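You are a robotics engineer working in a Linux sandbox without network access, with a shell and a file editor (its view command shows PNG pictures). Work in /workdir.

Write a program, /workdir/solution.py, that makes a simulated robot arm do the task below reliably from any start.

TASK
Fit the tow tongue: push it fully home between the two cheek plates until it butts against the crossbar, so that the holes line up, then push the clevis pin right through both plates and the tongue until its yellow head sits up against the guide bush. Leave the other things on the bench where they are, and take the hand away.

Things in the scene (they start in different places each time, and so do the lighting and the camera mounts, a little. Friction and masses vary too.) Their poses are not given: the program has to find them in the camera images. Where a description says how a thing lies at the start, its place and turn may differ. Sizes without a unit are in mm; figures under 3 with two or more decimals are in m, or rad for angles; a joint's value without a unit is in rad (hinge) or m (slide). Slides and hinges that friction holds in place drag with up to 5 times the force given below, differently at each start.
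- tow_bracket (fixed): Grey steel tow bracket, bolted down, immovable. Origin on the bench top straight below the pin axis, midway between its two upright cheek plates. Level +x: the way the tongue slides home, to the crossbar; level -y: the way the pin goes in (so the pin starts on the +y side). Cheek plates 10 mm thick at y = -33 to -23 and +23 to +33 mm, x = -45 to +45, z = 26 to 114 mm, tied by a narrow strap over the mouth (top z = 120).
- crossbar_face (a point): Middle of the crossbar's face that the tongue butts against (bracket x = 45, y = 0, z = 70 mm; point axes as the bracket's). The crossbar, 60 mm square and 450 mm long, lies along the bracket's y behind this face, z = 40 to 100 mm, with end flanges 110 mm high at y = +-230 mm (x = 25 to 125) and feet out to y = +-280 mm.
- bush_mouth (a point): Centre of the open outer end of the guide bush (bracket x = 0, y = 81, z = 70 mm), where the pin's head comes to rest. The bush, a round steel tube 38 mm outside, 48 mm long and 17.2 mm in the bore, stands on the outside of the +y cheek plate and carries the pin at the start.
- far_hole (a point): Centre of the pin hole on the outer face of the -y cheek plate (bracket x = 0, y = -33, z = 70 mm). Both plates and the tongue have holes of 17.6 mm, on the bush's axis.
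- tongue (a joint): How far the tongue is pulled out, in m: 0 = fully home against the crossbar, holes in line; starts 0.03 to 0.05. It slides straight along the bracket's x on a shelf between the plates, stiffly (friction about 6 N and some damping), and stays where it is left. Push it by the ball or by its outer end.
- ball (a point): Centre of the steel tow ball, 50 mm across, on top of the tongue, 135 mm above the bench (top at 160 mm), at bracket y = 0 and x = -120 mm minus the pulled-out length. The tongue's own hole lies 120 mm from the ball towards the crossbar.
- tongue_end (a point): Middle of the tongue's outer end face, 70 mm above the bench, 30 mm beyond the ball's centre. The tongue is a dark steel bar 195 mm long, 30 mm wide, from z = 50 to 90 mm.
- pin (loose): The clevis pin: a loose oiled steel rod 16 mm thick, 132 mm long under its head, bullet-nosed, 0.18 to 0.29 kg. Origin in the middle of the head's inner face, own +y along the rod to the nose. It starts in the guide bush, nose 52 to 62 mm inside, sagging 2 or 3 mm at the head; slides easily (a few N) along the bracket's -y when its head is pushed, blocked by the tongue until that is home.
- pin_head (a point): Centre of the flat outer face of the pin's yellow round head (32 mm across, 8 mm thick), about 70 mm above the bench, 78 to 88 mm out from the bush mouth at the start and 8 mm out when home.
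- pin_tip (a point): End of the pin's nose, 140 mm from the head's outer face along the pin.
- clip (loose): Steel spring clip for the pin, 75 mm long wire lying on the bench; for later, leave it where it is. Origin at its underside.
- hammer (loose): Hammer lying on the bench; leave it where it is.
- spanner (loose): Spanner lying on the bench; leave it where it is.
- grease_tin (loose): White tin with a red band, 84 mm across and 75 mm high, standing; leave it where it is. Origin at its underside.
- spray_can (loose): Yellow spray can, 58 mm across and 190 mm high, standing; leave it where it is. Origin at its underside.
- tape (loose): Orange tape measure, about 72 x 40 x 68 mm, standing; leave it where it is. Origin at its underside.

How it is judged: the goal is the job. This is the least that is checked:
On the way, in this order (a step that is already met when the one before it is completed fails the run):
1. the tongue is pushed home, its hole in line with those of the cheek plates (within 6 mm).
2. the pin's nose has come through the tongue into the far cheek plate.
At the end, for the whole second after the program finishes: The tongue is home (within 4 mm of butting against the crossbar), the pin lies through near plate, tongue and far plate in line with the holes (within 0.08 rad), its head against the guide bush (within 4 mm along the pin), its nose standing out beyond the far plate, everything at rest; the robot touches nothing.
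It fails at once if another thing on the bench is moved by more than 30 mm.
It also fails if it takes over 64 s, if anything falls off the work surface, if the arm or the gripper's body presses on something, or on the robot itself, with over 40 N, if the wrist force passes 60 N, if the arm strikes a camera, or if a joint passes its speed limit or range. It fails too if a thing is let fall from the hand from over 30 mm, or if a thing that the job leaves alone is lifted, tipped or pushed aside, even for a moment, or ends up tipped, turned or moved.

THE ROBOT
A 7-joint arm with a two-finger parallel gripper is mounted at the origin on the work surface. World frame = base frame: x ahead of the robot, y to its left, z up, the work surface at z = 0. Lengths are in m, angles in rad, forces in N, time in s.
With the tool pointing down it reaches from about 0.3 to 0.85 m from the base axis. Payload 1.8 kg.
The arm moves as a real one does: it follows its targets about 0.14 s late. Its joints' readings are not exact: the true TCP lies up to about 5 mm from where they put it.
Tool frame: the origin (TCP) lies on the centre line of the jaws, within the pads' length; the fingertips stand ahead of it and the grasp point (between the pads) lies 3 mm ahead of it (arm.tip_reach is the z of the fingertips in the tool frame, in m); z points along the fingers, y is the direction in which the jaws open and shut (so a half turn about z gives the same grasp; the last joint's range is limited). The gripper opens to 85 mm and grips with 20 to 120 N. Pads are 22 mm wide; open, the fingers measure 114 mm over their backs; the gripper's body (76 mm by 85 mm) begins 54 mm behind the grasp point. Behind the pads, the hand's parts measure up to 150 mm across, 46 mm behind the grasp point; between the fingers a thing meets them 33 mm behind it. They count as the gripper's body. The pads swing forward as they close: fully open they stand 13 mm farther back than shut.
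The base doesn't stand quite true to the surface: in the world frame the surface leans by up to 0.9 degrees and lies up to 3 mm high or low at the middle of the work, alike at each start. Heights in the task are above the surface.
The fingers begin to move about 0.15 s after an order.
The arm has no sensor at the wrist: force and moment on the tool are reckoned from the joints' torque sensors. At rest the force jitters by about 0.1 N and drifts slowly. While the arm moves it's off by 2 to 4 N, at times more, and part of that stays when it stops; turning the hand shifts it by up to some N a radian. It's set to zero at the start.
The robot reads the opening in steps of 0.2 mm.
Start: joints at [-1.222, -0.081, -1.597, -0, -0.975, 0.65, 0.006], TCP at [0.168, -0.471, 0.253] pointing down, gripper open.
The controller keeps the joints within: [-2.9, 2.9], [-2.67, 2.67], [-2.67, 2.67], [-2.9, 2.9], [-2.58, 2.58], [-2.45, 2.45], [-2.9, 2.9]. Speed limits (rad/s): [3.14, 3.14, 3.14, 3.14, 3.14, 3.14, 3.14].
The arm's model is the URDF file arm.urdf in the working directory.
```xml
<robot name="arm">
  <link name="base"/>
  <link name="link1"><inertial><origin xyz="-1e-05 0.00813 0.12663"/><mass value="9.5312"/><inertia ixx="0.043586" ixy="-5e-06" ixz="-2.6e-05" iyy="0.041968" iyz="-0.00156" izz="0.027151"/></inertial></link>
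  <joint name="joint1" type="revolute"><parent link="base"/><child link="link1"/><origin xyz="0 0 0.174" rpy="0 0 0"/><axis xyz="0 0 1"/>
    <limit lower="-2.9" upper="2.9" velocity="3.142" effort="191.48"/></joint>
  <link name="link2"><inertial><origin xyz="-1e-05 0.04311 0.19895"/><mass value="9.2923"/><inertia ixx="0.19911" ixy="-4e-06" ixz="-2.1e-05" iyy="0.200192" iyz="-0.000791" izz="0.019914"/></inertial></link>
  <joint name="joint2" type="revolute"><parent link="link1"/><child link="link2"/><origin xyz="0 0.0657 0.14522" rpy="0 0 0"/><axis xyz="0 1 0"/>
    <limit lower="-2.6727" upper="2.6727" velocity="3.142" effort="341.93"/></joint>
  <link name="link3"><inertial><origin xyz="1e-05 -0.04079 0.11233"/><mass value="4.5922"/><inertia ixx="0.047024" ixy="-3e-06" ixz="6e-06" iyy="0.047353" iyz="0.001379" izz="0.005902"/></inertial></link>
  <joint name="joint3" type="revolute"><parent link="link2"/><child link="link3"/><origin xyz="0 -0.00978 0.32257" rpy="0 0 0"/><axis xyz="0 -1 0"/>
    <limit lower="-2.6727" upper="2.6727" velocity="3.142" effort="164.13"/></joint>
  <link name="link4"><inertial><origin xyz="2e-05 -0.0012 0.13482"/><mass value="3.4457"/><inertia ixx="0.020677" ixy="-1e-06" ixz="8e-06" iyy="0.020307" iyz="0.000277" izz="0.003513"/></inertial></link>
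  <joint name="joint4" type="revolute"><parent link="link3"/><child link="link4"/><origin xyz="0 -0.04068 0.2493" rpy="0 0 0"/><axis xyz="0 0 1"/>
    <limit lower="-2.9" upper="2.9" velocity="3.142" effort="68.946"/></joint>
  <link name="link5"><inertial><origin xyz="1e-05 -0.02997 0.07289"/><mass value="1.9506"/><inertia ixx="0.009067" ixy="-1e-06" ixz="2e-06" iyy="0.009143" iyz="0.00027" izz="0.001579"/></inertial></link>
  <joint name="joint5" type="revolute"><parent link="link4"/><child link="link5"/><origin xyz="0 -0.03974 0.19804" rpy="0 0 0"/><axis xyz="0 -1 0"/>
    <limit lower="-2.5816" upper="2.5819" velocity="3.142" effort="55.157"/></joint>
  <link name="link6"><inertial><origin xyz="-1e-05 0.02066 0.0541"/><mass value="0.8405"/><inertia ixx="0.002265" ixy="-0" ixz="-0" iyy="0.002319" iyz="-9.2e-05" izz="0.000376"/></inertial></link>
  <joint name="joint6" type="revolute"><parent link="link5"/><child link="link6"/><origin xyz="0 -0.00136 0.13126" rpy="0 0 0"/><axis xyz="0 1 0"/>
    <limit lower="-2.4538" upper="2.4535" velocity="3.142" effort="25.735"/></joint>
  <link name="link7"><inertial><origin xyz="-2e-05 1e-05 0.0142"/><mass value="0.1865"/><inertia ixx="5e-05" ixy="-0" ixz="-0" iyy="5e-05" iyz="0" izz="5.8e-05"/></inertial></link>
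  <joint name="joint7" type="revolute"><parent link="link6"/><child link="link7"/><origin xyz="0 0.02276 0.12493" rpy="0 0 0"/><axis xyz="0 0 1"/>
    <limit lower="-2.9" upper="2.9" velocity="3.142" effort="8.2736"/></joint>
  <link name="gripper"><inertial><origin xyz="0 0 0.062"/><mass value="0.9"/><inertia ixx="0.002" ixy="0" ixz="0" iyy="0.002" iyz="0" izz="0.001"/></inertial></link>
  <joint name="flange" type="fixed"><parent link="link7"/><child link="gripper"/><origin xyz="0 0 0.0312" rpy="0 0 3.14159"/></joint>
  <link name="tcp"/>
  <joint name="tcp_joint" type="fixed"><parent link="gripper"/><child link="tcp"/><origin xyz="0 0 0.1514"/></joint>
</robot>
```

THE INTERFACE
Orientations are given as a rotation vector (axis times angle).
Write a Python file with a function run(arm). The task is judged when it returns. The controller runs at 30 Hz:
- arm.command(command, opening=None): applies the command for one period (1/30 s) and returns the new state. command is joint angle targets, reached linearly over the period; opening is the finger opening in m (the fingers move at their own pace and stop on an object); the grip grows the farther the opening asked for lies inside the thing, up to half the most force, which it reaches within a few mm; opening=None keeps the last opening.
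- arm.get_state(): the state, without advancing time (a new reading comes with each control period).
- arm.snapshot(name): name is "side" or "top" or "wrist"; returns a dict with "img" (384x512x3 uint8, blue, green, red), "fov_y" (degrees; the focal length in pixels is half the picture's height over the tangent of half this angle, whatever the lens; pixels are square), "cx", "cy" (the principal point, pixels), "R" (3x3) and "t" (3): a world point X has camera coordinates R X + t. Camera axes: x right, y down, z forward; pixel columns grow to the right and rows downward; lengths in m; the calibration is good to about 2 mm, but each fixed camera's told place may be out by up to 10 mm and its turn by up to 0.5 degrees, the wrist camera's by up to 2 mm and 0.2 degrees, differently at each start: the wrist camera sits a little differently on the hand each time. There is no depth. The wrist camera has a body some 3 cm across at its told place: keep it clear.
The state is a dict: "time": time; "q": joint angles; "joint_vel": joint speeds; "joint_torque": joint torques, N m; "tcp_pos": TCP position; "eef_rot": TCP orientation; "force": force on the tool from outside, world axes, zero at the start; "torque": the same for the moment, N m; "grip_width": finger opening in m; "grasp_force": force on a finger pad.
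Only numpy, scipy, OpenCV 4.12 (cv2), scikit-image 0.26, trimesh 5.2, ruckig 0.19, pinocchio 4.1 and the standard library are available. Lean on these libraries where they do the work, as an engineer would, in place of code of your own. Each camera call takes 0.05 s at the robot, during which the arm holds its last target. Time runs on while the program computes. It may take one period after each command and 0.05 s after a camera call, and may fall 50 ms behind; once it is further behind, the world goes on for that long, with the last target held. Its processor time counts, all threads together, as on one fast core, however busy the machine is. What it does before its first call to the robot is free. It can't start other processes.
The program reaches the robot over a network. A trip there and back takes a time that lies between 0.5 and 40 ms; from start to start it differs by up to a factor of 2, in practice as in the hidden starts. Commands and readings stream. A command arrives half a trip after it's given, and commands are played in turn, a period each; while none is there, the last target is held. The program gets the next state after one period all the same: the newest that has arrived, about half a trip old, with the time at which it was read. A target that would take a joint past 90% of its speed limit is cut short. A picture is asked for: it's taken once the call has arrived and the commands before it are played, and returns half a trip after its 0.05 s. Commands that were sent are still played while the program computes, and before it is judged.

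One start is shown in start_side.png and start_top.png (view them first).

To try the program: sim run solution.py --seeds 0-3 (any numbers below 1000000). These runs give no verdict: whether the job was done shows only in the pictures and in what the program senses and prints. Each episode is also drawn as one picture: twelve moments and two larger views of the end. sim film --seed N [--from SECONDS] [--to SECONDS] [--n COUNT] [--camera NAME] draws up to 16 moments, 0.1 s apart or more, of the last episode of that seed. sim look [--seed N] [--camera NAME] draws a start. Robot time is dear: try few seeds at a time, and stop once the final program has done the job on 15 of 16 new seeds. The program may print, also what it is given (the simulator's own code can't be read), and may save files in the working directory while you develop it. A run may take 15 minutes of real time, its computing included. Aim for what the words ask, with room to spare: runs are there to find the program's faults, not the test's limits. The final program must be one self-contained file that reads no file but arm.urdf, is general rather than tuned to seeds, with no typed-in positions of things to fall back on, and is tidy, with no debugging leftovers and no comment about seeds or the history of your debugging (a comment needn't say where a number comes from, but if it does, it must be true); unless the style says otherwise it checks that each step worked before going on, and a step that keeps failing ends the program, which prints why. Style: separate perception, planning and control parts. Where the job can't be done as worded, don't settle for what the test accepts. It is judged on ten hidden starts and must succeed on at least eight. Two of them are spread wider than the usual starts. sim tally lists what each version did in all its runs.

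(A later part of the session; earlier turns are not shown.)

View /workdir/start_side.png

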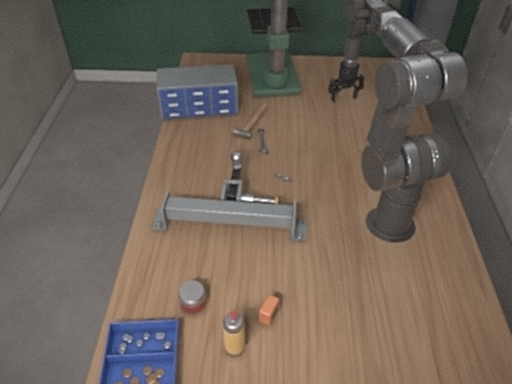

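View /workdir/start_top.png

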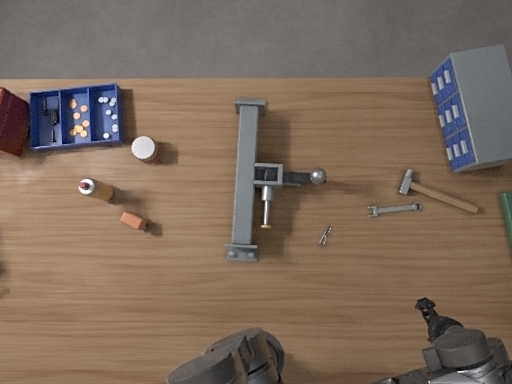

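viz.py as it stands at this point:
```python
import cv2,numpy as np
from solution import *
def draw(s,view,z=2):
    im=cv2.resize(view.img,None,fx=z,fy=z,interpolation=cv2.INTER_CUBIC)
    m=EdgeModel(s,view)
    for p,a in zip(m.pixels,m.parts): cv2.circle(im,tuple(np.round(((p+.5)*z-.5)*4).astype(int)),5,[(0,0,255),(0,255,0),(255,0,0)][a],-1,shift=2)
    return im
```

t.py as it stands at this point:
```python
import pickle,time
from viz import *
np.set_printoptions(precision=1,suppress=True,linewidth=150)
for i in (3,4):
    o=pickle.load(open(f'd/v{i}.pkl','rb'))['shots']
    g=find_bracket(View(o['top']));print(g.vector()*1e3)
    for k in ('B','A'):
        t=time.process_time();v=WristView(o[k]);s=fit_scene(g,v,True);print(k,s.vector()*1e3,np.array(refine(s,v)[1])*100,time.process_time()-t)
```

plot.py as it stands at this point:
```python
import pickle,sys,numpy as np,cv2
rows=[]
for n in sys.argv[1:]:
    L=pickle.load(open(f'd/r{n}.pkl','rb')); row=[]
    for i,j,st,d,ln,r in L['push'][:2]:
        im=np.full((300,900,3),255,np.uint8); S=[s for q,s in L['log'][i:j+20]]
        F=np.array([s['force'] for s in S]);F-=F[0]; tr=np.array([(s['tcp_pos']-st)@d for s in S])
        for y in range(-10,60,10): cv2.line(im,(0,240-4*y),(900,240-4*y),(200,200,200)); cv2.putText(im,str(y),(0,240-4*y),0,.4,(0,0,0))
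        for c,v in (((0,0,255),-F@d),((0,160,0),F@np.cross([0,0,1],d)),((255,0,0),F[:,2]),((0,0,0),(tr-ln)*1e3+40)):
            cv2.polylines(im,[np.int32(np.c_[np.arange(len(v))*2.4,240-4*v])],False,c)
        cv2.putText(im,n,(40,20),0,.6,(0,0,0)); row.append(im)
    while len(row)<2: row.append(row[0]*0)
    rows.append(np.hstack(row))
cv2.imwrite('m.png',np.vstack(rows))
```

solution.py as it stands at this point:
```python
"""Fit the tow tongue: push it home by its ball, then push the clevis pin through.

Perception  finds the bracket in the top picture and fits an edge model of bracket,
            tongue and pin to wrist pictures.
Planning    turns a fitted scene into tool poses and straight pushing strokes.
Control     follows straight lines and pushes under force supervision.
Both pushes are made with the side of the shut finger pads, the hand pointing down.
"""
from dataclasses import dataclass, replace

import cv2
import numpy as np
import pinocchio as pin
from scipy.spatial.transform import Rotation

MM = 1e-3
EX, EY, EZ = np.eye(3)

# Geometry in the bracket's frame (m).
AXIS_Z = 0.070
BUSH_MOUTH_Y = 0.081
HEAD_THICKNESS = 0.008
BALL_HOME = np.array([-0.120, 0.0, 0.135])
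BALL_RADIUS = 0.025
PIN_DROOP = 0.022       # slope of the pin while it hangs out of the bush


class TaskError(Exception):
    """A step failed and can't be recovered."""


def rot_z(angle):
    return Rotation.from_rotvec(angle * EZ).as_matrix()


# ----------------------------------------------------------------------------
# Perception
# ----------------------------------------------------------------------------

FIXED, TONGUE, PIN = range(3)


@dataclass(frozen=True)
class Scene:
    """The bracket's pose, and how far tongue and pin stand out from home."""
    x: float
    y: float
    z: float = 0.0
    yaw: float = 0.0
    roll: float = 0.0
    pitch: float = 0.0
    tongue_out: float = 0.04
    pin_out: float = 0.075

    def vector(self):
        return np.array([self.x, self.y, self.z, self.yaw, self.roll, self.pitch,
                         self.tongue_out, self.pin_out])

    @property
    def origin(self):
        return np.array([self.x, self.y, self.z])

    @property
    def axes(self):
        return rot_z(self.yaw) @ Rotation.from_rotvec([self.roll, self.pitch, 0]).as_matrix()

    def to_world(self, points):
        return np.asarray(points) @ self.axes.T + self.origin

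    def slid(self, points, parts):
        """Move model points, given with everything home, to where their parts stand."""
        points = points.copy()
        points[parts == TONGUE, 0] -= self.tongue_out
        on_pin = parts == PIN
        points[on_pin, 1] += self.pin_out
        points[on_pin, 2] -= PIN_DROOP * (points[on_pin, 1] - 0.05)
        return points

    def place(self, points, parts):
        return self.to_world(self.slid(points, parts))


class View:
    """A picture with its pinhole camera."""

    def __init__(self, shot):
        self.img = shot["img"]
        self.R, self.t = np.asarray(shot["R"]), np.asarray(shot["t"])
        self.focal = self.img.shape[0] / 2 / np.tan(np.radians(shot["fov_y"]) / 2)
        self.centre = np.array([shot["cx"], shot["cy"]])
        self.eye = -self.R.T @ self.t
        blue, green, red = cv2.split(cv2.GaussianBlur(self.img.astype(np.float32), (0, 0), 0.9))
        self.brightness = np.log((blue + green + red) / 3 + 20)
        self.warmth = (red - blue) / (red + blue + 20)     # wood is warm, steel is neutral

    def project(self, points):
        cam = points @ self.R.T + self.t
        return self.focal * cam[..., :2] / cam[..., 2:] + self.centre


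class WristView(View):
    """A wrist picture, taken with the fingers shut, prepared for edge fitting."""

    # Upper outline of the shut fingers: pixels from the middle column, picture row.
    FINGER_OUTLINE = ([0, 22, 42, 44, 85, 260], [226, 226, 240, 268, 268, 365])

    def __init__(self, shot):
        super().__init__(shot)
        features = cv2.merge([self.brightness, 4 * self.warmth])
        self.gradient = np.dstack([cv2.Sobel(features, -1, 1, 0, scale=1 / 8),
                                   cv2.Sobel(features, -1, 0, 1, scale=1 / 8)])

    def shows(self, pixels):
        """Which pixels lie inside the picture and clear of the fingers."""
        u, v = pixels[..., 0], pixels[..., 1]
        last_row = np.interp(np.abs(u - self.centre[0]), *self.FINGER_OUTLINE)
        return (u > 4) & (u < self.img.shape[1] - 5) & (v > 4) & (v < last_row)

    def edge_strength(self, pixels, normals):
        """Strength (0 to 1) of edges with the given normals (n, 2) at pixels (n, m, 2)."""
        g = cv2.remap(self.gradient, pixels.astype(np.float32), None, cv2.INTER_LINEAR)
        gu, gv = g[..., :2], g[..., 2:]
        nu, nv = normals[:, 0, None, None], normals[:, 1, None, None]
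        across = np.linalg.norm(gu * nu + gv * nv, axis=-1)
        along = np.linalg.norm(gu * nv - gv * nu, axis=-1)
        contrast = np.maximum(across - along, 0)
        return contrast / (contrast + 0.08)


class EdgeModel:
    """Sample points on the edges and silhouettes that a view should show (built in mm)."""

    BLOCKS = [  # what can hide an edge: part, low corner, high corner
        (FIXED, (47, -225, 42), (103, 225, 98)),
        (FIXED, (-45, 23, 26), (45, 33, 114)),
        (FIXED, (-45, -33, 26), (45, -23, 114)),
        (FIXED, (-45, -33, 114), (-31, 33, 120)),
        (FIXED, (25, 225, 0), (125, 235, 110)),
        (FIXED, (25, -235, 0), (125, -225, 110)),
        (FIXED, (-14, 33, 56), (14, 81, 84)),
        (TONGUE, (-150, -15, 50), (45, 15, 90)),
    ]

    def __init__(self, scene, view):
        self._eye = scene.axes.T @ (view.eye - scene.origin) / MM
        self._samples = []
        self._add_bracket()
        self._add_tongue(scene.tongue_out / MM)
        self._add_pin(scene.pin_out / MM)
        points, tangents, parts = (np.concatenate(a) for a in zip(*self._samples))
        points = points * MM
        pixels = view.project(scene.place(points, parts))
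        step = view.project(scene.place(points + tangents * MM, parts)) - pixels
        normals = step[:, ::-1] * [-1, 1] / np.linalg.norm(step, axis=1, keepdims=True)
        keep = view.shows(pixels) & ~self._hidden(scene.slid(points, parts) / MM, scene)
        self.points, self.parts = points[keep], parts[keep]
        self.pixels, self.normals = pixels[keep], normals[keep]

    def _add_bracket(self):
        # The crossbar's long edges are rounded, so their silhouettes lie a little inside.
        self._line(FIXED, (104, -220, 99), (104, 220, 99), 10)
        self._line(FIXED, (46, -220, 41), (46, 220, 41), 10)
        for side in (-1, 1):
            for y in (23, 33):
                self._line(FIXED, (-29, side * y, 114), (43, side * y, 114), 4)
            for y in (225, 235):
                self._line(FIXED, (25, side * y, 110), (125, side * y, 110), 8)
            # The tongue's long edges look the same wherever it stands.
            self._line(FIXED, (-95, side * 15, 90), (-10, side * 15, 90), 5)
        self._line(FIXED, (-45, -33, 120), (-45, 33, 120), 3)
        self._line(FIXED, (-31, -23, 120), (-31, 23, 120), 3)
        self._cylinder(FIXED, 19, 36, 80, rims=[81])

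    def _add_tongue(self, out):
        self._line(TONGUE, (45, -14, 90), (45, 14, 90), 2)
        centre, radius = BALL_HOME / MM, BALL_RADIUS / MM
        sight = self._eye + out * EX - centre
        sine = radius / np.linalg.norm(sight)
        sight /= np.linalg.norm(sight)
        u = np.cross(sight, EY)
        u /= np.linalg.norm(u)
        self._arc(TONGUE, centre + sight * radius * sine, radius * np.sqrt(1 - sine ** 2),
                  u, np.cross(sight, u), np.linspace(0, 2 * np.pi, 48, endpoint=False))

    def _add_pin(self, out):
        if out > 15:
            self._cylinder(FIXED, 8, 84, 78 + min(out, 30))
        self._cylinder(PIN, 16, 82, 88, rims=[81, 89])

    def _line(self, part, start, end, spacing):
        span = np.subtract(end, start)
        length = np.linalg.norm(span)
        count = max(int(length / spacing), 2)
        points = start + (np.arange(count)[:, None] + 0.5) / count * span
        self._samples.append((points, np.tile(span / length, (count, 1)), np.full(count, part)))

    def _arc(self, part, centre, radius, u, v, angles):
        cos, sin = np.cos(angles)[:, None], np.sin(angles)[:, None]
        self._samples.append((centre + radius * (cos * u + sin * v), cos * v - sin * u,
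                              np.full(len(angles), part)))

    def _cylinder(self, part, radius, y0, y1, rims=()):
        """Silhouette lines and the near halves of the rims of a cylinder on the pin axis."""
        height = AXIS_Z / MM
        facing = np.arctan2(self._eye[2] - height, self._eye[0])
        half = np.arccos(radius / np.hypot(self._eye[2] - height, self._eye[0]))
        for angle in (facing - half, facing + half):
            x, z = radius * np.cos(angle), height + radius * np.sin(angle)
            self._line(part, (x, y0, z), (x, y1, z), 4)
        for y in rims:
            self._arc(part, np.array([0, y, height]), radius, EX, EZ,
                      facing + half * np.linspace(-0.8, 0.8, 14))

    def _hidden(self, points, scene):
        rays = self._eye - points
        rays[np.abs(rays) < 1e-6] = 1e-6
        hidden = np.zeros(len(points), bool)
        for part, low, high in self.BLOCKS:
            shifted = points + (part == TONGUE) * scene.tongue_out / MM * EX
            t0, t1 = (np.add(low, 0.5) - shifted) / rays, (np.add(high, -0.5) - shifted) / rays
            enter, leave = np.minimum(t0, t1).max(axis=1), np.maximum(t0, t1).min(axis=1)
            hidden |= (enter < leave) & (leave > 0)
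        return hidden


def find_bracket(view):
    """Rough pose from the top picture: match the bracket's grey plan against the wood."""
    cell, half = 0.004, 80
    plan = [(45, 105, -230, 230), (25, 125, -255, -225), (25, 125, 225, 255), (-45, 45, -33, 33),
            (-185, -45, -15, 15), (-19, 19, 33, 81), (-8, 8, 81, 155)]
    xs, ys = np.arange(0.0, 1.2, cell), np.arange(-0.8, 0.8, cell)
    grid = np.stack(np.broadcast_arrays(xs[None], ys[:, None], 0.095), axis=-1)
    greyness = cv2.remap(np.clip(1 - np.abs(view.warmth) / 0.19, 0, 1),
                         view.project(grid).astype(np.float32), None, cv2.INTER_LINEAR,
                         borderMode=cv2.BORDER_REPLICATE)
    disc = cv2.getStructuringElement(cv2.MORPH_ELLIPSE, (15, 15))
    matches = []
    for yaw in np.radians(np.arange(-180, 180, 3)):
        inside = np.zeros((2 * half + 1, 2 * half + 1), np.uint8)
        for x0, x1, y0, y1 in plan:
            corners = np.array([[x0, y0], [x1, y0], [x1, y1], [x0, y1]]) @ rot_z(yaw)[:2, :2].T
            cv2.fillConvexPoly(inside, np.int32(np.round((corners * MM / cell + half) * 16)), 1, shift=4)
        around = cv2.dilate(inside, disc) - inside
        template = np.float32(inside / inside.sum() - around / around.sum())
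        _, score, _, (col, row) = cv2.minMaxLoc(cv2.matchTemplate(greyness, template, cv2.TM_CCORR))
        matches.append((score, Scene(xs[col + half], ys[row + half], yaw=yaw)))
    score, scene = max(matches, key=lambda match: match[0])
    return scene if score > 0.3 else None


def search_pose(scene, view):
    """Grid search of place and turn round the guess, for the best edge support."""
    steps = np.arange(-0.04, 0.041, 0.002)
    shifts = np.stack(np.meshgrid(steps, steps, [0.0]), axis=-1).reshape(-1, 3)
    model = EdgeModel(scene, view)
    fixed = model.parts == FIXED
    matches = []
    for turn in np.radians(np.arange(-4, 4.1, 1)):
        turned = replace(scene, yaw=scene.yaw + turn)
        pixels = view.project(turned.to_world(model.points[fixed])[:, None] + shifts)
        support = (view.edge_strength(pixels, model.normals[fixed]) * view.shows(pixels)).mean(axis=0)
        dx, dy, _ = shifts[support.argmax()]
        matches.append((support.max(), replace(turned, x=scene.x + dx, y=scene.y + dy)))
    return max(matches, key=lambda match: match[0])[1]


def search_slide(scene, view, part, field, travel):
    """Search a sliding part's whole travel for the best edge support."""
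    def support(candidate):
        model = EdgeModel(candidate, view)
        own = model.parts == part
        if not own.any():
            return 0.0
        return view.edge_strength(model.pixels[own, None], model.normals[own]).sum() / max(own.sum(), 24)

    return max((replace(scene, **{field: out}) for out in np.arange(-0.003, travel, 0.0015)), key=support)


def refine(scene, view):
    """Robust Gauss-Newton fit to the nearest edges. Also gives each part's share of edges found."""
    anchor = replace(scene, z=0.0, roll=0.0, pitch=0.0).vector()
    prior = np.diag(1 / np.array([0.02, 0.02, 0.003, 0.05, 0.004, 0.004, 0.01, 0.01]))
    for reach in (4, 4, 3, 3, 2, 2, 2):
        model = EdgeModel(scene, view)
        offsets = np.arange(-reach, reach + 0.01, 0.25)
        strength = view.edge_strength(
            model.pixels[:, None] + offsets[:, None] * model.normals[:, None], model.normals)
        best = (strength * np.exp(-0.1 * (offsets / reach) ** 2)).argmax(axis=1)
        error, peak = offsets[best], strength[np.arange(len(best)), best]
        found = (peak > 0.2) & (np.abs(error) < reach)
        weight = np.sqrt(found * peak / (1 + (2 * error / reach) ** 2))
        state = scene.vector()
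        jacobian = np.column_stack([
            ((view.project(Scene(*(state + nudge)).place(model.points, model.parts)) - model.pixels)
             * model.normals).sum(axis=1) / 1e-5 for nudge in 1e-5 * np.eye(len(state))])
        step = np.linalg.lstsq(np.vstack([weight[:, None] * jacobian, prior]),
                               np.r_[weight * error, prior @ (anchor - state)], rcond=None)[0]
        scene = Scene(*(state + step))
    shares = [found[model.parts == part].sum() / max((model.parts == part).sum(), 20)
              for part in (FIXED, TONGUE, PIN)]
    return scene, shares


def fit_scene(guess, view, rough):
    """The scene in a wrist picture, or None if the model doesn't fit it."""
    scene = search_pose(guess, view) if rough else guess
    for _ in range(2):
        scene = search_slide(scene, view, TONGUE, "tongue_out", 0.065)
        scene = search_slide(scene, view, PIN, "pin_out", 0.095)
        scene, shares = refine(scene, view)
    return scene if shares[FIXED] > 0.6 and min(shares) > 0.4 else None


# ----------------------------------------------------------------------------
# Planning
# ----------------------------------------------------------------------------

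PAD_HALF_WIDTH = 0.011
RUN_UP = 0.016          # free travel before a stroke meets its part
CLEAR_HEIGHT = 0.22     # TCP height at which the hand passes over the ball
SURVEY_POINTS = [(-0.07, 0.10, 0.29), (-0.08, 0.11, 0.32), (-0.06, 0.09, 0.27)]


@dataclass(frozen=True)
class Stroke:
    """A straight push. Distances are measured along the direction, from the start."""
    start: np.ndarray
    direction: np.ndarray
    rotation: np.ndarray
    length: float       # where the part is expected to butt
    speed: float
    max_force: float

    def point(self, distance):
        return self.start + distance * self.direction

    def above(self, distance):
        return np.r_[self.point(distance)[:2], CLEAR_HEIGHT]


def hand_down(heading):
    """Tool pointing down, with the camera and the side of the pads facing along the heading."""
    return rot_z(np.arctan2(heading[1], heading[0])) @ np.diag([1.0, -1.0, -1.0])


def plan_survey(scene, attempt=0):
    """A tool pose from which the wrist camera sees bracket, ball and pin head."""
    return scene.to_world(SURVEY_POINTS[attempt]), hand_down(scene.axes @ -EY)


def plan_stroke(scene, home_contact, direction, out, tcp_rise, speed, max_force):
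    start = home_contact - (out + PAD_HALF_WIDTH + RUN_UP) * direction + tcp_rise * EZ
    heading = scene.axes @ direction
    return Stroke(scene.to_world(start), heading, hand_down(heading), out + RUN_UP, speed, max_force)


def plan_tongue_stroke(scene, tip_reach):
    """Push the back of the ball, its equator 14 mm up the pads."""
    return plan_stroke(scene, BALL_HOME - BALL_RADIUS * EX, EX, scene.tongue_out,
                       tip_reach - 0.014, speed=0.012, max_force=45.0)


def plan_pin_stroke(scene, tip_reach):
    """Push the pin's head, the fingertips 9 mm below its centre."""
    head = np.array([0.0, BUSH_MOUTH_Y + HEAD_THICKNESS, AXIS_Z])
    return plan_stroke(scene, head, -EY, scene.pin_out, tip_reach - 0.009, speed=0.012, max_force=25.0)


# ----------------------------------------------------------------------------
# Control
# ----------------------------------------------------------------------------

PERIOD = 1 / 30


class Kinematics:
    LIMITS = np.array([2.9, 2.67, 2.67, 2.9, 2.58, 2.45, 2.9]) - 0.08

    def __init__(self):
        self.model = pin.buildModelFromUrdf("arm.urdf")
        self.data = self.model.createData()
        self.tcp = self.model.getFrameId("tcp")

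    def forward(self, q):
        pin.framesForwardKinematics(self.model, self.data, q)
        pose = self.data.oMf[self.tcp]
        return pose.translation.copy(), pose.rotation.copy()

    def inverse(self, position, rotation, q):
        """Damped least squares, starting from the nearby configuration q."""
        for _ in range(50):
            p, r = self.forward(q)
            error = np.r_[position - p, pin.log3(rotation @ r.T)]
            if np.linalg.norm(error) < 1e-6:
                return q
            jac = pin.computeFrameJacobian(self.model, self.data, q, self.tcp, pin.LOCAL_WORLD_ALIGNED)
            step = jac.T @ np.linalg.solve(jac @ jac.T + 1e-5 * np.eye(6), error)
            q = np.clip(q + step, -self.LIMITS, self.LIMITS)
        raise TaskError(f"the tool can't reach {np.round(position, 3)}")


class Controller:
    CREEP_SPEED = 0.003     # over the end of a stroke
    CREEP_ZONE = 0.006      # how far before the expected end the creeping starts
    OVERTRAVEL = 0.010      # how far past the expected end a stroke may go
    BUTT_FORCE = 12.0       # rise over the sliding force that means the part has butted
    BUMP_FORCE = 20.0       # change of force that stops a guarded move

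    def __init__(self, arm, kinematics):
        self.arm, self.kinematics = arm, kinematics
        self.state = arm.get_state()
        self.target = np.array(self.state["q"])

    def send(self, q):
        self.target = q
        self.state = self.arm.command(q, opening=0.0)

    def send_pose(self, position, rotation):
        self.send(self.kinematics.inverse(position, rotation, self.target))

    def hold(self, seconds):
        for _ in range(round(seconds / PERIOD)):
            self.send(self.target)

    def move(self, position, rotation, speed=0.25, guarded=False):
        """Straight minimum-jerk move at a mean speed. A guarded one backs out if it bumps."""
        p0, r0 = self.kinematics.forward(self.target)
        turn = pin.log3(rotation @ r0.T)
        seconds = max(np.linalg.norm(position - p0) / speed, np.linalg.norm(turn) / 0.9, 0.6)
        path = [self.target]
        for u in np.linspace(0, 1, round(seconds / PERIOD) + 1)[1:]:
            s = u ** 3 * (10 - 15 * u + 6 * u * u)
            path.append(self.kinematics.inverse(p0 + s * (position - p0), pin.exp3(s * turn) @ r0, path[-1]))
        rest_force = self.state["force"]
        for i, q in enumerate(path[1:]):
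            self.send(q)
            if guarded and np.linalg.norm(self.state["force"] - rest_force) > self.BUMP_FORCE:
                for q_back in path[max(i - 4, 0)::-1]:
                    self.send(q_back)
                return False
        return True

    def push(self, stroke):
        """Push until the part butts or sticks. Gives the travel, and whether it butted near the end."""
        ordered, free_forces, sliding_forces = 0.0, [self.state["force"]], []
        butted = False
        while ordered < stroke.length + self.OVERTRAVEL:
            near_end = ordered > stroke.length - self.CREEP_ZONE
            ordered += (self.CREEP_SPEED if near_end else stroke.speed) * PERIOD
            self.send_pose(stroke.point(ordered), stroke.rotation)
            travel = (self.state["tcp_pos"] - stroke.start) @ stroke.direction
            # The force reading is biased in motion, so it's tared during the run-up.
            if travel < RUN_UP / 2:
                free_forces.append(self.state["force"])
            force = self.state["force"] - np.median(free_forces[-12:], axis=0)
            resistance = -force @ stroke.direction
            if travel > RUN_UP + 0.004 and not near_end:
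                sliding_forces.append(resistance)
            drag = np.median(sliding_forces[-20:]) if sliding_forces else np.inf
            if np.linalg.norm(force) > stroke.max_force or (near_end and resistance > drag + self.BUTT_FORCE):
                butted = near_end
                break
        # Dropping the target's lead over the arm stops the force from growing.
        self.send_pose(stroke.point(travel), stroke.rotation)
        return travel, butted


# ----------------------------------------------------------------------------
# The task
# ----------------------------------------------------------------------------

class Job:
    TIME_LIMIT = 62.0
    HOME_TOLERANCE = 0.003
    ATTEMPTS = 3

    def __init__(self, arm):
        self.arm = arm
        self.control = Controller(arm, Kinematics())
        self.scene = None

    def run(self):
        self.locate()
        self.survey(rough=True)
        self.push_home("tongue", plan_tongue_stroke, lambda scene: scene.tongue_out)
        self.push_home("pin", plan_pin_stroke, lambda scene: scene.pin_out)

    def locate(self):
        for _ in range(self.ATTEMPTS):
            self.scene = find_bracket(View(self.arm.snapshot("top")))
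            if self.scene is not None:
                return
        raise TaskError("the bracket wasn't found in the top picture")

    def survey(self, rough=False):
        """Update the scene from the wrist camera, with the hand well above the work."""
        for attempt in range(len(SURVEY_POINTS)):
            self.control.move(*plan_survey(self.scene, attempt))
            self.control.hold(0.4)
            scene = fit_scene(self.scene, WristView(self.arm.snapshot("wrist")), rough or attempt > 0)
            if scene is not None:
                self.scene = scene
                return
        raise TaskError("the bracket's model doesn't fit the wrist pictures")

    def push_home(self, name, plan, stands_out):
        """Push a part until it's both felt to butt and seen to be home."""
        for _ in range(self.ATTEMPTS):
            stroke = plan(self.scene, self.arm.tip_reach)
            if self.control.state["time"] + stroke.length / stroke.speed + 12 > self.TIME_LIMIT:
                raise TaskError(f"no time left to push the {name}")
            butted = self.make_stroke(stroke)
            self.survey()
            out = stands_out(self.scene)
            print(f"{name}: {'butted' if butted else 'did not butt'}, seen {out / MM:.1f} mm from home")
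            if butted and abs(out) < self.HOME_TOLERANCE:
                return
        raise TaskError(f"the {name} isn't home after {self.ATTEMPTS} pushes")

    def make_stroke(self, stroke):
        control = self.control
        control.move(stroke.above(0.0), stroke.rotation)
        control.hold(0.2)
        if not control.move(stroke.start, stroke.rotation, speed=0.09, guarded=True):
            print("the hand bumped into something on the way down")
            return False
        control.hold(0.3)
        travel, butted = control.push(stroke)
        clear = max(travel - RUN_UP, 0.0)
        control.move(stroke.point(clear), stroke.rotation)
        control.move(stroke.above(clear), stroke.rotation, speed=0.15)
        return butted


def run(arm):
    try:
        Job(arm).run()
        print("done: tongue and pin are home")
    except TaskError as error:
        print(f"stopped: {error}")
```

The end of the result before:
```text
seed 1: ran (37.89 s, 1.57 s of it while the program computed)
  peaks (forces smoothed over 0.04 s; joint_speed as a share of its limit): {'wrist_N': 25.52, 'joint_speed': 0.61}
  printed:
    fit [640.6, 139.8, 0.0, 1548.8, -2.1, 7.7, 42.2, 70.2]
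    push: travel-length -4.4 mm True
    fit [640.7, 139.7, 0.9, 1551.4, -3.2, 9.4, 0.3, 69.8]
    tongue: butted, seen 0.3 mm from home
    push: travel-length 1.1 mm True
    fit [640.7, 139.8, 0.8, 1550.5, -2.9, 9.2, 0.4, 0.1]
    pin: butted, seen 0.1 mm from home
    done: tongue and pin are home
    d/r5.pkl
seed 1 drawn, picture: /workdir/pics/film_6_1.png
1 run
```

```bash
cd /workdir; python plot.py 5
```

View /workdir/m.png

View /workdir/pics/film_6_1.png

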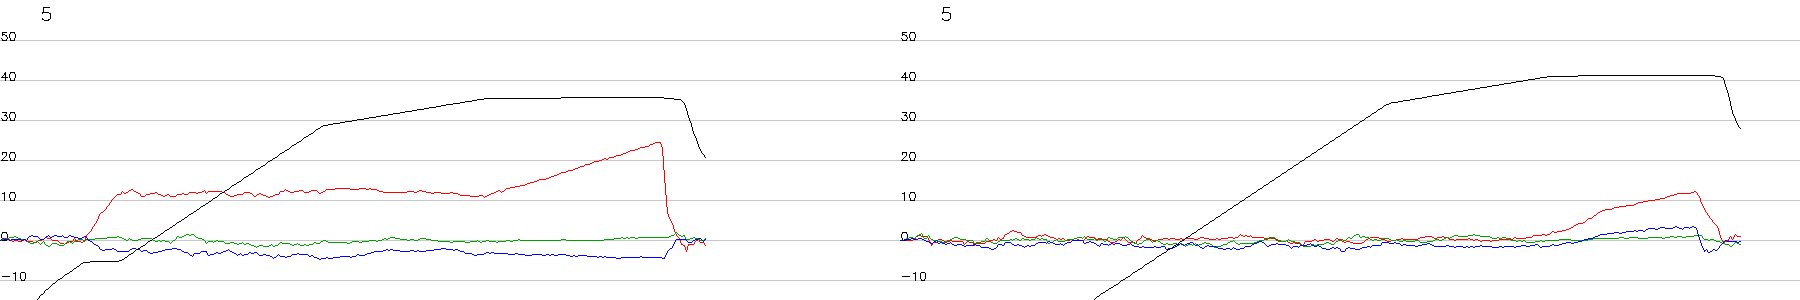

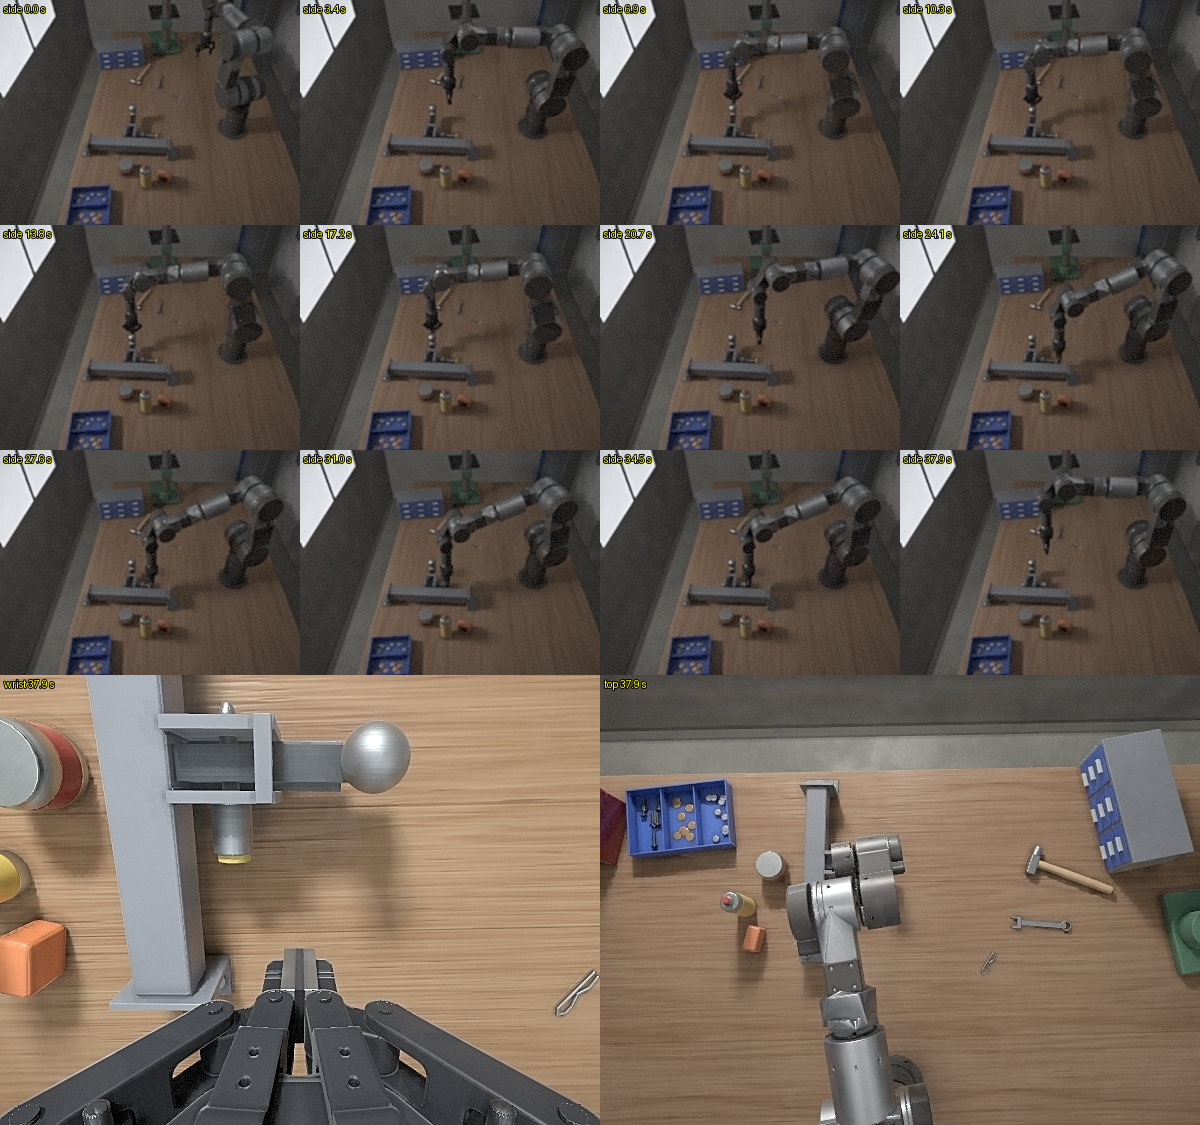

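```bash
cd /workdir; python - <<'E'
s=open('solution.py').read()
a=s.index("    def push(self, stroke):"); b=s.index("        # Dropping the target's lead")
s=s[:a]+'''    def push(self, stroke):
        """Push until the part butts or sticks. Gives the travel, and whether it butted near the end.

        The arm gives way under load, so progress is judged from the measured position.
        """
        ordered, travels = 0.0, [0.0]
        free_forces, sliding_forces = [self.state["force"]], []
        near_end = butted = False
        while travels[-1] < stroke.length + self.OVERTRAVEL and ordered - travels[-1] < self.MAX_LEAD:
            ordered += (self.CREEP_SPEED if near_end else self.PUSH_SPEED) * PERIOD
            self.send_pose(stroke.point(ordered), stroke.rotation)
            travel = (self.state["tcp_pos"] - stroke.start) @ stroke.direction
            travels.append(travel)
            near_end = travel > stroke.length - self.END_ZONE
            stalled = np.ptp(travels[-7:]) < 6 * PERIOD * self.STALL_SPEED
            # The force reading is biased in motion, so it's tared during the run-up.
            if travel < RUN_UP / 2 and ordered < RUN_UP:
                free_forces.append(self.state["force"])
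            force = self.state["force"] - np.median(free_forces[-12:], axis=0)
            resistance = -force @ stroke.direction
            if travel > RUN_UP + 0.005 and not (stalled or near_end):
                sliding_forces.append(resistance)
            drag = np.median(sliding_forces[-20:]) if sliding_forces else np.inf
            if np.linalg.norm(force) > stroke.max_force or (
                    near_end and stalled and resistance > drag + self.BUTT_FORCE):
                butted = near_end
                break
'''+s[b:]
s=s.replace('''        self.send_pose(stroke.point(travel), stroke.rotation)
        return travel, butted''','''        for distance in np.linspace(ordered, travels[-1], 7)[1:]:
            self.send_pose(stroke.point(distance), stroke.rotation)
        return travels[-1], butted''').replace("# Dropping the target's lead over the arm stops the force from growing.","# Take back the target's lead over the arm, which unloads the part.")
a=s.index("    CREEP_SPEED ="); b=s.index("    BUTT_FORCE")
s=s[:a]+'''    PUSH_SPEED = 0.016
    CREEP_SPEED = 0.007     # over the end of a stroke
    STALL_SPEED = 0.002
    END_ZONE = 0.009        # how far before its expected end a stroke may butt
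    OVERTRAVEL = 0.012      # how far past its expected end a stroke may go
    MAX_LEAD = 0.050        # how far the target may run ahead of the hand
'''+s[b:]
s=s.replace("    speed: float\n","").replace("tcp_rise, speed, max_force","tcp_rise, max_force").replace("RUN_UP, speed, max_force","RUN_UP, max_force").replace("speed=0.012, ","").replace("/ 0.9, 0.6","/ 0.8, 0.6")
a=s.index("class Job:"); b=s.index("    def make_stroke")
s=s[:a]+'''class Job:
    TIME_LIMIT = 63.0
    PUSH_OVERHEAD = 12.0    # seconds a push takes besides its stroke
    HOME_TOLERANCE = 0.003
    PIN_IN_TONGUE = 0.045   # standing out less than this, the pin is well into the tongue's hole
    ATTEMPTS = 3

    def __init__(self, arm):
        self.arm = arm
        self.control = Controller(arm, Kinematics())
        self.scene = None

    def run(self):
        self.locate()
        self.survey(rough=True)
        for _ in range(self.ATTEMPTS):
            # A pin that didn't enter is taken to be blocked, so the tongue is seated again.
            if self.scene.pin_out > self.PIN_IN_TONGUE:
                self.seat_tongue()
            if self.push_home("pin", plan_pin_stroke, lambda scene: scene.pin_out):
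                break
        else:
            raise TaskError(f"the pin isn't home after {self.ATTEMPTS} pushes")
        if abs(self.scene.tongue_out) > self.HOME_TOLERANCE:
            raise TaskError("the pin is home but the tongue doesn't look it")

    def locate(self):
        for _ in range(self.ATTEMPTS):
            self.scene = find_bracket(View(self.arm.snapshot("top")))
            if self.scene is not None:
                return
        raise TaskError("the bracket wasn't found in the top picture")

    def survey(self, rough=False):
        """Update the scene from the wrist camera, with the hand well above the work."""
        for attempt in range(len(SURVEY_POINTS)):
            self.control.move(*plan_survey(self.scene, attempt))
            self.control.hold(0.4)
            scene = fit_scene(self.scene, WristView(self.arm.snapshot("wrist")), rough or attempt > 0)
            if scene is not None:
                self.scene = scene
                return
        raise TaskError("the bracket's model doesn't fit the wrist pictures")

    def seat_tongue(self):
        for _ in range(self.ATTEMPTS):
            if self.push_home("tongue", plan_tongue_stroke, lambda scene: scene.tongue_out):
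                return
        raise TaskError(f"the tongue isn't home after {self.ATTEMPTS} pushes")

    def push_home(self, name, plan, stands_out):
        """Push a part once. True if it was both felt to butt and seen to be home."""
        stroke = plan(self.scene, self.arm.tip_reach)
        needed = stroke.length / Controller.PUSH_SPEED + self.PUSH_OVERHEAD
        if self.control.state["time"] + needed > self.TIME_LIMIT:
            raise TaskError(f"no time left to push the {name}")
        butted = self.make_stroke(stroke)
        self.survey()
        out = stands_out(self.scene)
        print(f"{name}: {'butted' if butted else 'did not butt'}, seen {out / MM:.1f} mm from home")
        return butted and abs(out) < self.HOME_TOLERANCE

'''+s[b:]
open('solution.py','w').write(s)
p=open('plot.py').read()
p=p.replace("        cv2.putText(im,n,","        e=np.array([s['tcp_pos']-st for s in S[:-20]]);print(n,'cross-track',(e@np.cross([0,0,1],d)*1e3)[[np.argmax(abs(e@np.cross([0,0,1],d)))]].round(1),'z',((e-np.outer(e@d,d))[:,2]*1e3)[[np.argmax(abs((e-np.outer(e@d,d))[:,2]))]].round(1))\n        cv2.putText(im,n,")
open('plot.py','w').write(p)
E
cat solution.py tail.py > dev.py; sim run dev.py --seeds 2-5; python plot.py 6 7 8 9
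```

View /workdir/m.png

```text
seed 2: ran (31.15 s, 1.49 s of it while the program computed)
  peaks (forces smoothed over 0.04 s; joint_speed as a share of its limit): {'wrist_N': 25.37, 'joint_speed': 0.57}
  printed:
    fit [600.5, 126.6, -0.5, 1071.4, -0.6, 11.2, 43.5, 71.8]
    push: travel-length -2.0 mm True
    fit [600.5, 126.8, -0.6, 1072.9, -0.2, 9.7, 1.0, 71.8]
    tongue: butted, seen 1.0 mm from home
    push: travel-length 2.1 mm True
    fit [600.7, 126.9, -0.9, 1073.2, -0.3, 8.3, 1.0, 0.3]
    pin: butted, seen 0.3 mm from home
    done: tongue and pin are home
    d/r9.pkl
seed 3: ran (30.06 s, 1.58 s of it while the program computed)
  peaks (forces smoothed over 0.04 s; joint_speed as a share of its limit): {'wrist_N': 25.4, 'joint_speed': 0.53}
  printed:
    fit [635.2, 152.2, 0.5, 1560.1, 0.1, 8.2, 32.5, 71.1]
    push: travel-length -3.6 mm True
    fit [635.3, 152.0, 0.6, 1561.7, 1.1, 7.9, 0.6, 71.0]
    tongue: butted, seen 0.6 mm from home
    push: travel-length 0.1 mm True
    fit [635.3, 152.3, 0.3, 1562.0, 1.1, 6.8, 0.9, 0.0]
    pin: butted, seen 0.0 mm from home
    done: tongue and pin are home
    d/r7.pkl
seed 4: ran (31.16 s, 1.55 s of it while the program computed)
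  peaks (forces smoothed over 0.04 s; joint_speed as a share of its limit): {'wrist_N': 26.94, 'joint_speed': 0.57}
  printed:
    fit [590.4, 104.6, -1.4, 1067.0, -1.7, 9.0, 43.7, 78.2]
    push: travel-length -3.1 mm True
    fit [590.5, 104.3, -1.0, 1067.5, -2.5, 9.5, 0.9, 78.1]
    tongue: butted, seen 0.9 mm from home
    push: travel-length 0.4 mm True
    fit [590.5, 104.4, -1.3, 1066.1, -2.4, 9.3, 1.1, 0.2]
    pin: butted, seen 0.2 mm from home
    done: tongue and pin are home
    d/r8.pkl
seed 5: ran (29.98 s, 1.57 s of it while the program computed)
  peaks (forces smoothed over 0.04 s; joint_speed as a share of its limit): {'wrist_N': 24.95, 'joint_speed': 0.56}
  printed:
    fit [588.1, 49.5, -0.4, 1206.5, -3.1, 8.6, 32.8, 73.8]
    push: travel-length -2.5 mm True
    fit [588.0, 49.5, -0.7, 1207.3, -2.1, 8.7, 1.1, 74.2]
    tongue: butted, seen 1.1 mm from home
    push: travel-length -1.2 mm True
    fit [588.1, 49.4, -1.0, 1204.4, -2.8, 8.9, 1.8, 0.3]
    pin: butted, seen 0.3 mm from home
    done: tongue and pin are home
    d/r6.pkl
seed 2 drawn, picture: /workdir/pics/film_10_2.png
seed 3 drawn, picture: /workdir/pics/film_10_3.png
seed 4 drawn, picture: /workdir/pics/film_10_4.png
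seed 5 drawn, picture: /workdir/pics/film_10_5.png
4 run
6 cross-track [1.4] z [-1.8]
6 cross-track [-2.2] z [-3.]
7 cross-track [-0.5] z [-1.]
7 cross-track [1.4] z [-3.3]
8 cross-track [1.7] z [-2.6]
8 cross-track [-1.5] z [-2.9]
9 cross-track [1.6] z [-2.7]
9 cross-track [-1.4] z [-2.9]
```

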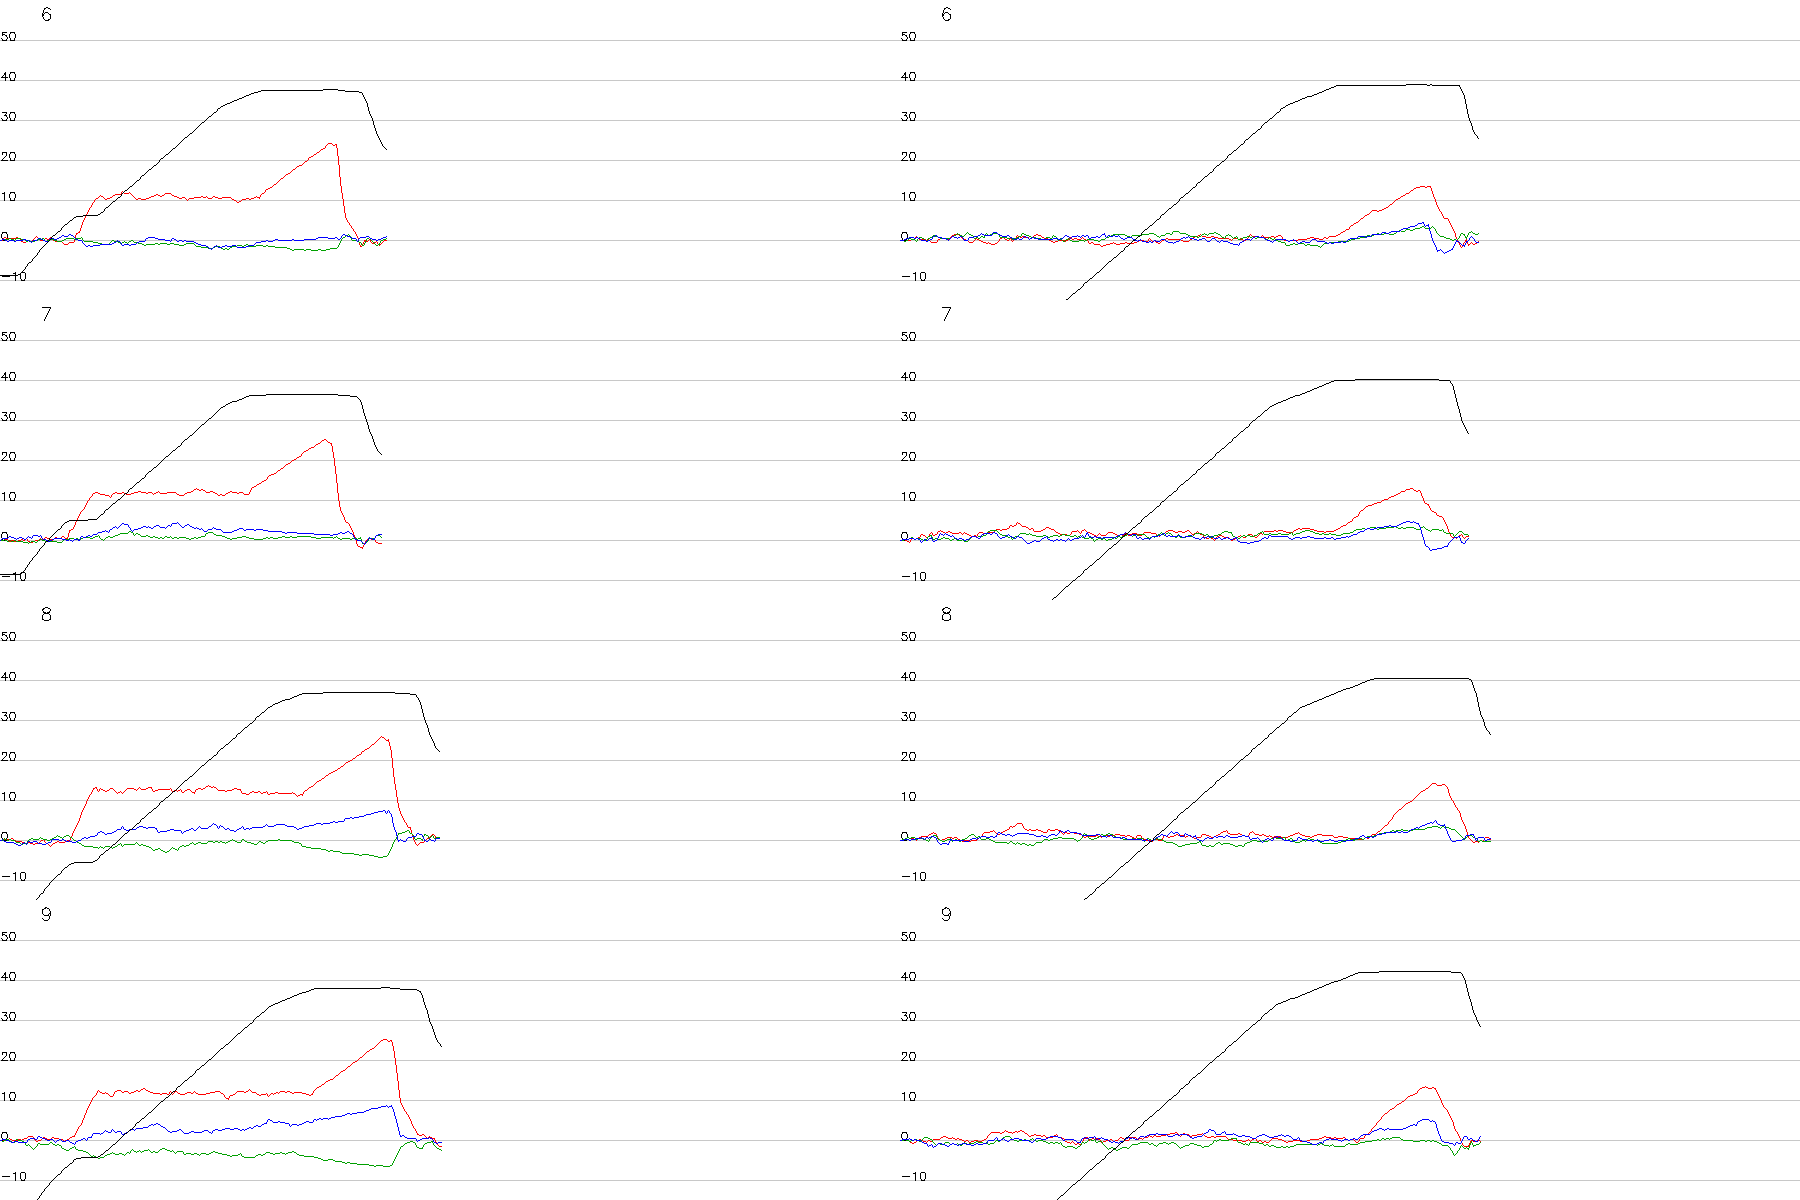

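```bash
cd /workdir; for s in $(seq 100 123); do sim look --seed $s --camera top; done | awk '{print $2}' > looks.txt
cat > t.py <<'E'
import pickle,time
from viz import *
np.set_printoptions(precision=1,suppress=True,linewidth=150)
o=pickle.load(open('d/p1.pkl','rb'))['top']; ims=[]
for f in open('looks.txt').read().split():
    o['img']=cv2.imread(f); v=View(o); s=find_bracket(v); im=o['img'].copy()
    if s:
        for a,b in (((.075,-.23,.1),(.075,.23,.1)),((.075,0,.1),(-.16,0,.1)),((0,0,.07),(0,.16,.07))):
            cv2.line(im,*[tuple(np.int32(v.project(s.to_world(p)).round()).tolist()) for p in (a,b)],(0,0,255),1)
    ims.append(im[50:290,100:380])
cv2.imwrite('m.png',np.vstack([np.hstack(ims[i:i+6]) for i in range(0,24,6)]))
rng=np.random.default_rng(0)
for n in range(5,10):
    L=pickle.load(open(f'd/r{n}.pkl','rb')); v=WristView(L['shots'][1]); t=Scene(*L['fits'][0]); E=[]
    for k in range(8):
        g=Scene(t.x+rng.uniform(-.035,.035),t.y+rng.uniform(-.035,.035),yaw=t.yaw+rng.uniform(-.07,.07))
        s=fit_scene(g,v,True); E.append(np.full(8,np.nan) if s is None else s.vector()-t.vector())
    print(n,np.abs(E).max(0)*1e3,[np.round(refine(Scene(*f),WristView(sh))[1],2).tolist() for f,sh in zip(L['fits'],L['shots'][1:])])
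E
python t.py
```

View /workdir/m.png

```bash
cd /workdir; cat solution.py tail.py > fault.py; cat >> fault.py <<'E'
_seat=Job.seat_tongue; _n=[0]
def seat(s):
    _n[0]+=1
    if _n[0]>1: _seat(s); _seat(s)
Job.seat_tongue=seat
E
sim run fault.py --seeds 6
```

```text
5 [0.  0.  0.  0.1 0.1 0.1 0.  0. ] [[0.95, 0.97, 0.88], [0.95, 0.87, 0.84], [0.94, 0.82, 0.93]]
6 [0.  0.  0.  0.  0.  0.1 0.  0. ] [[0.93, 0.92, 0.91], [0.94, 0.87, 0.88], [0.92, 0.84, 0.97]]
7 [0.  0.  0.  0.1 0.1 0.1 0.  0. ] [[0.97, 0.97, 0.97], [0.96, 0.94, 0.84], [0.98, 0.94, 0.97]]
8 [0.  0.  0.  0.1 0.1 0.1 0.  0. ] [[0.96, 0.97, 0.94], [0.94, 0.95, 1.0], [0.97, 0.98, 0.97]]
9 [0.  0.  0.  0.  0.1 0.1 0.  0. ] [[0.94, 0.92, 0.91], [0.95, 0.94, 0.94], [0.95, 0.95, 0.97]]
```

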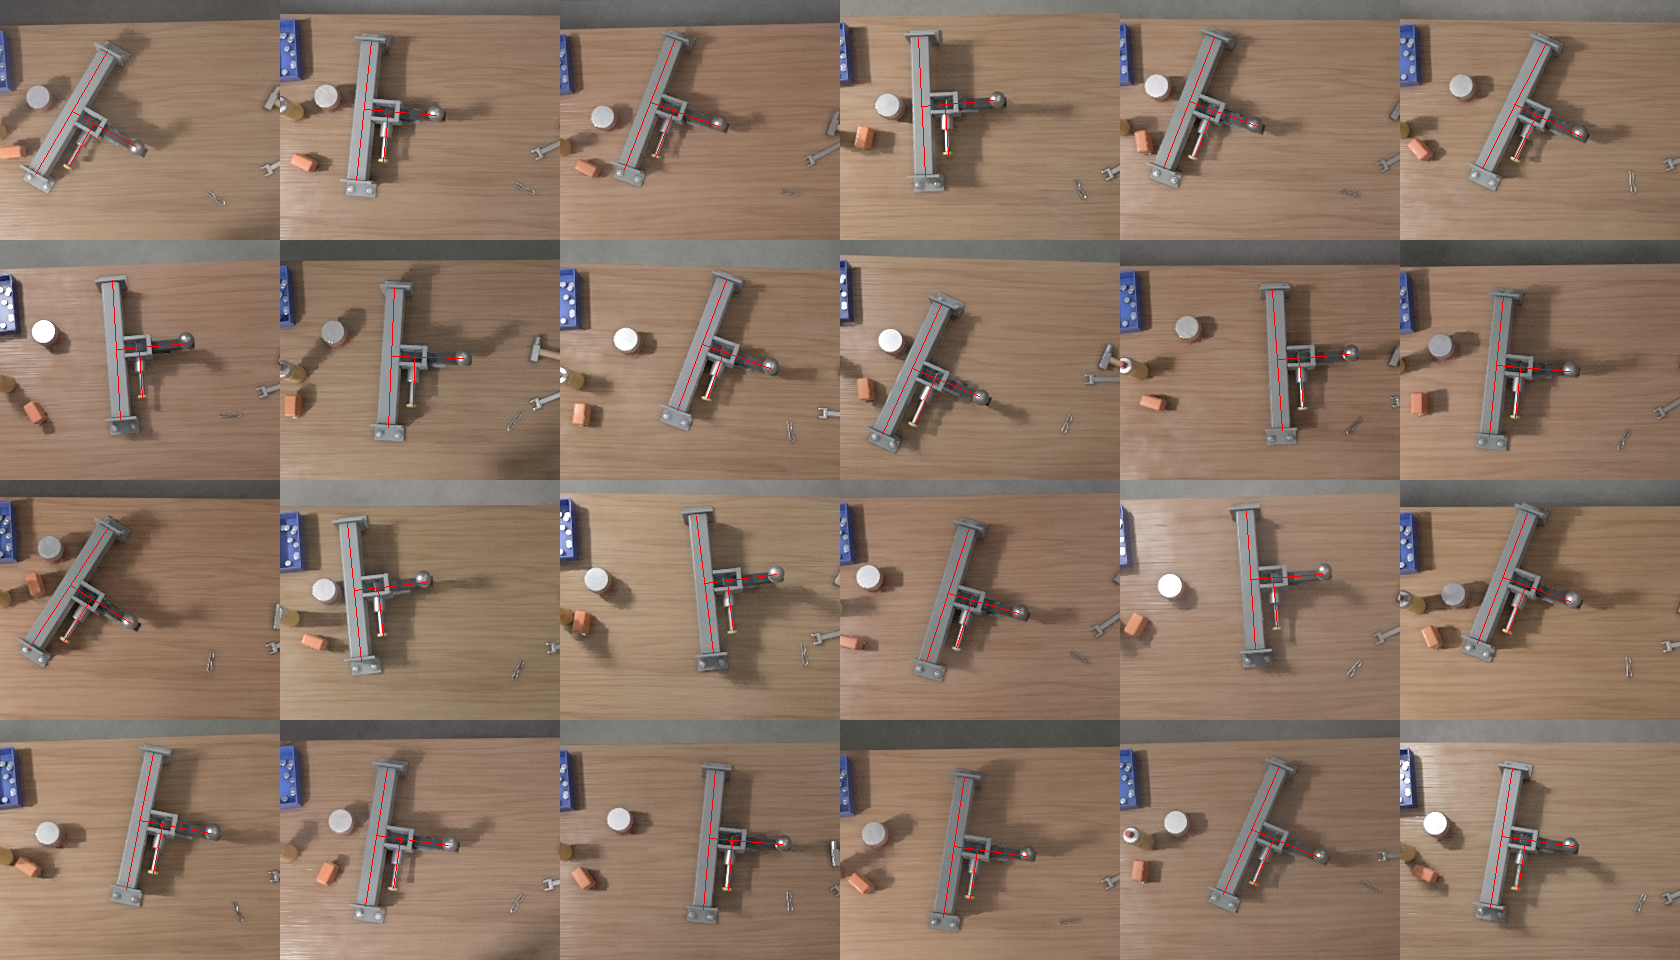

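```text
seed 6: ran (18.71 s, 1.27 s of it while the program computed)
  peaks (forces smoothed over 0.04 s; joint_speed as a share of its limit): {'wrist_N': 22.5, 'joint_speed': 0.35}
  printed:
    fit [601.1, -7.6, 3.3, 1270.9, -1.6, 9.4, 51.0, 77.0]
    push: travel-length 0.4 mm True
    fit [601.1, -7.6, 3.4, 1270.9, -3.0, 10.2, 53.3, 0.6]
    pin: butted, seen 0.6 mm from home
    stopped: the pin is home but the tongue doesn't look it
    d/r10.pkl
seed 6 drawn, picture: /workdir/pics/film_11_6.png
1 run
```

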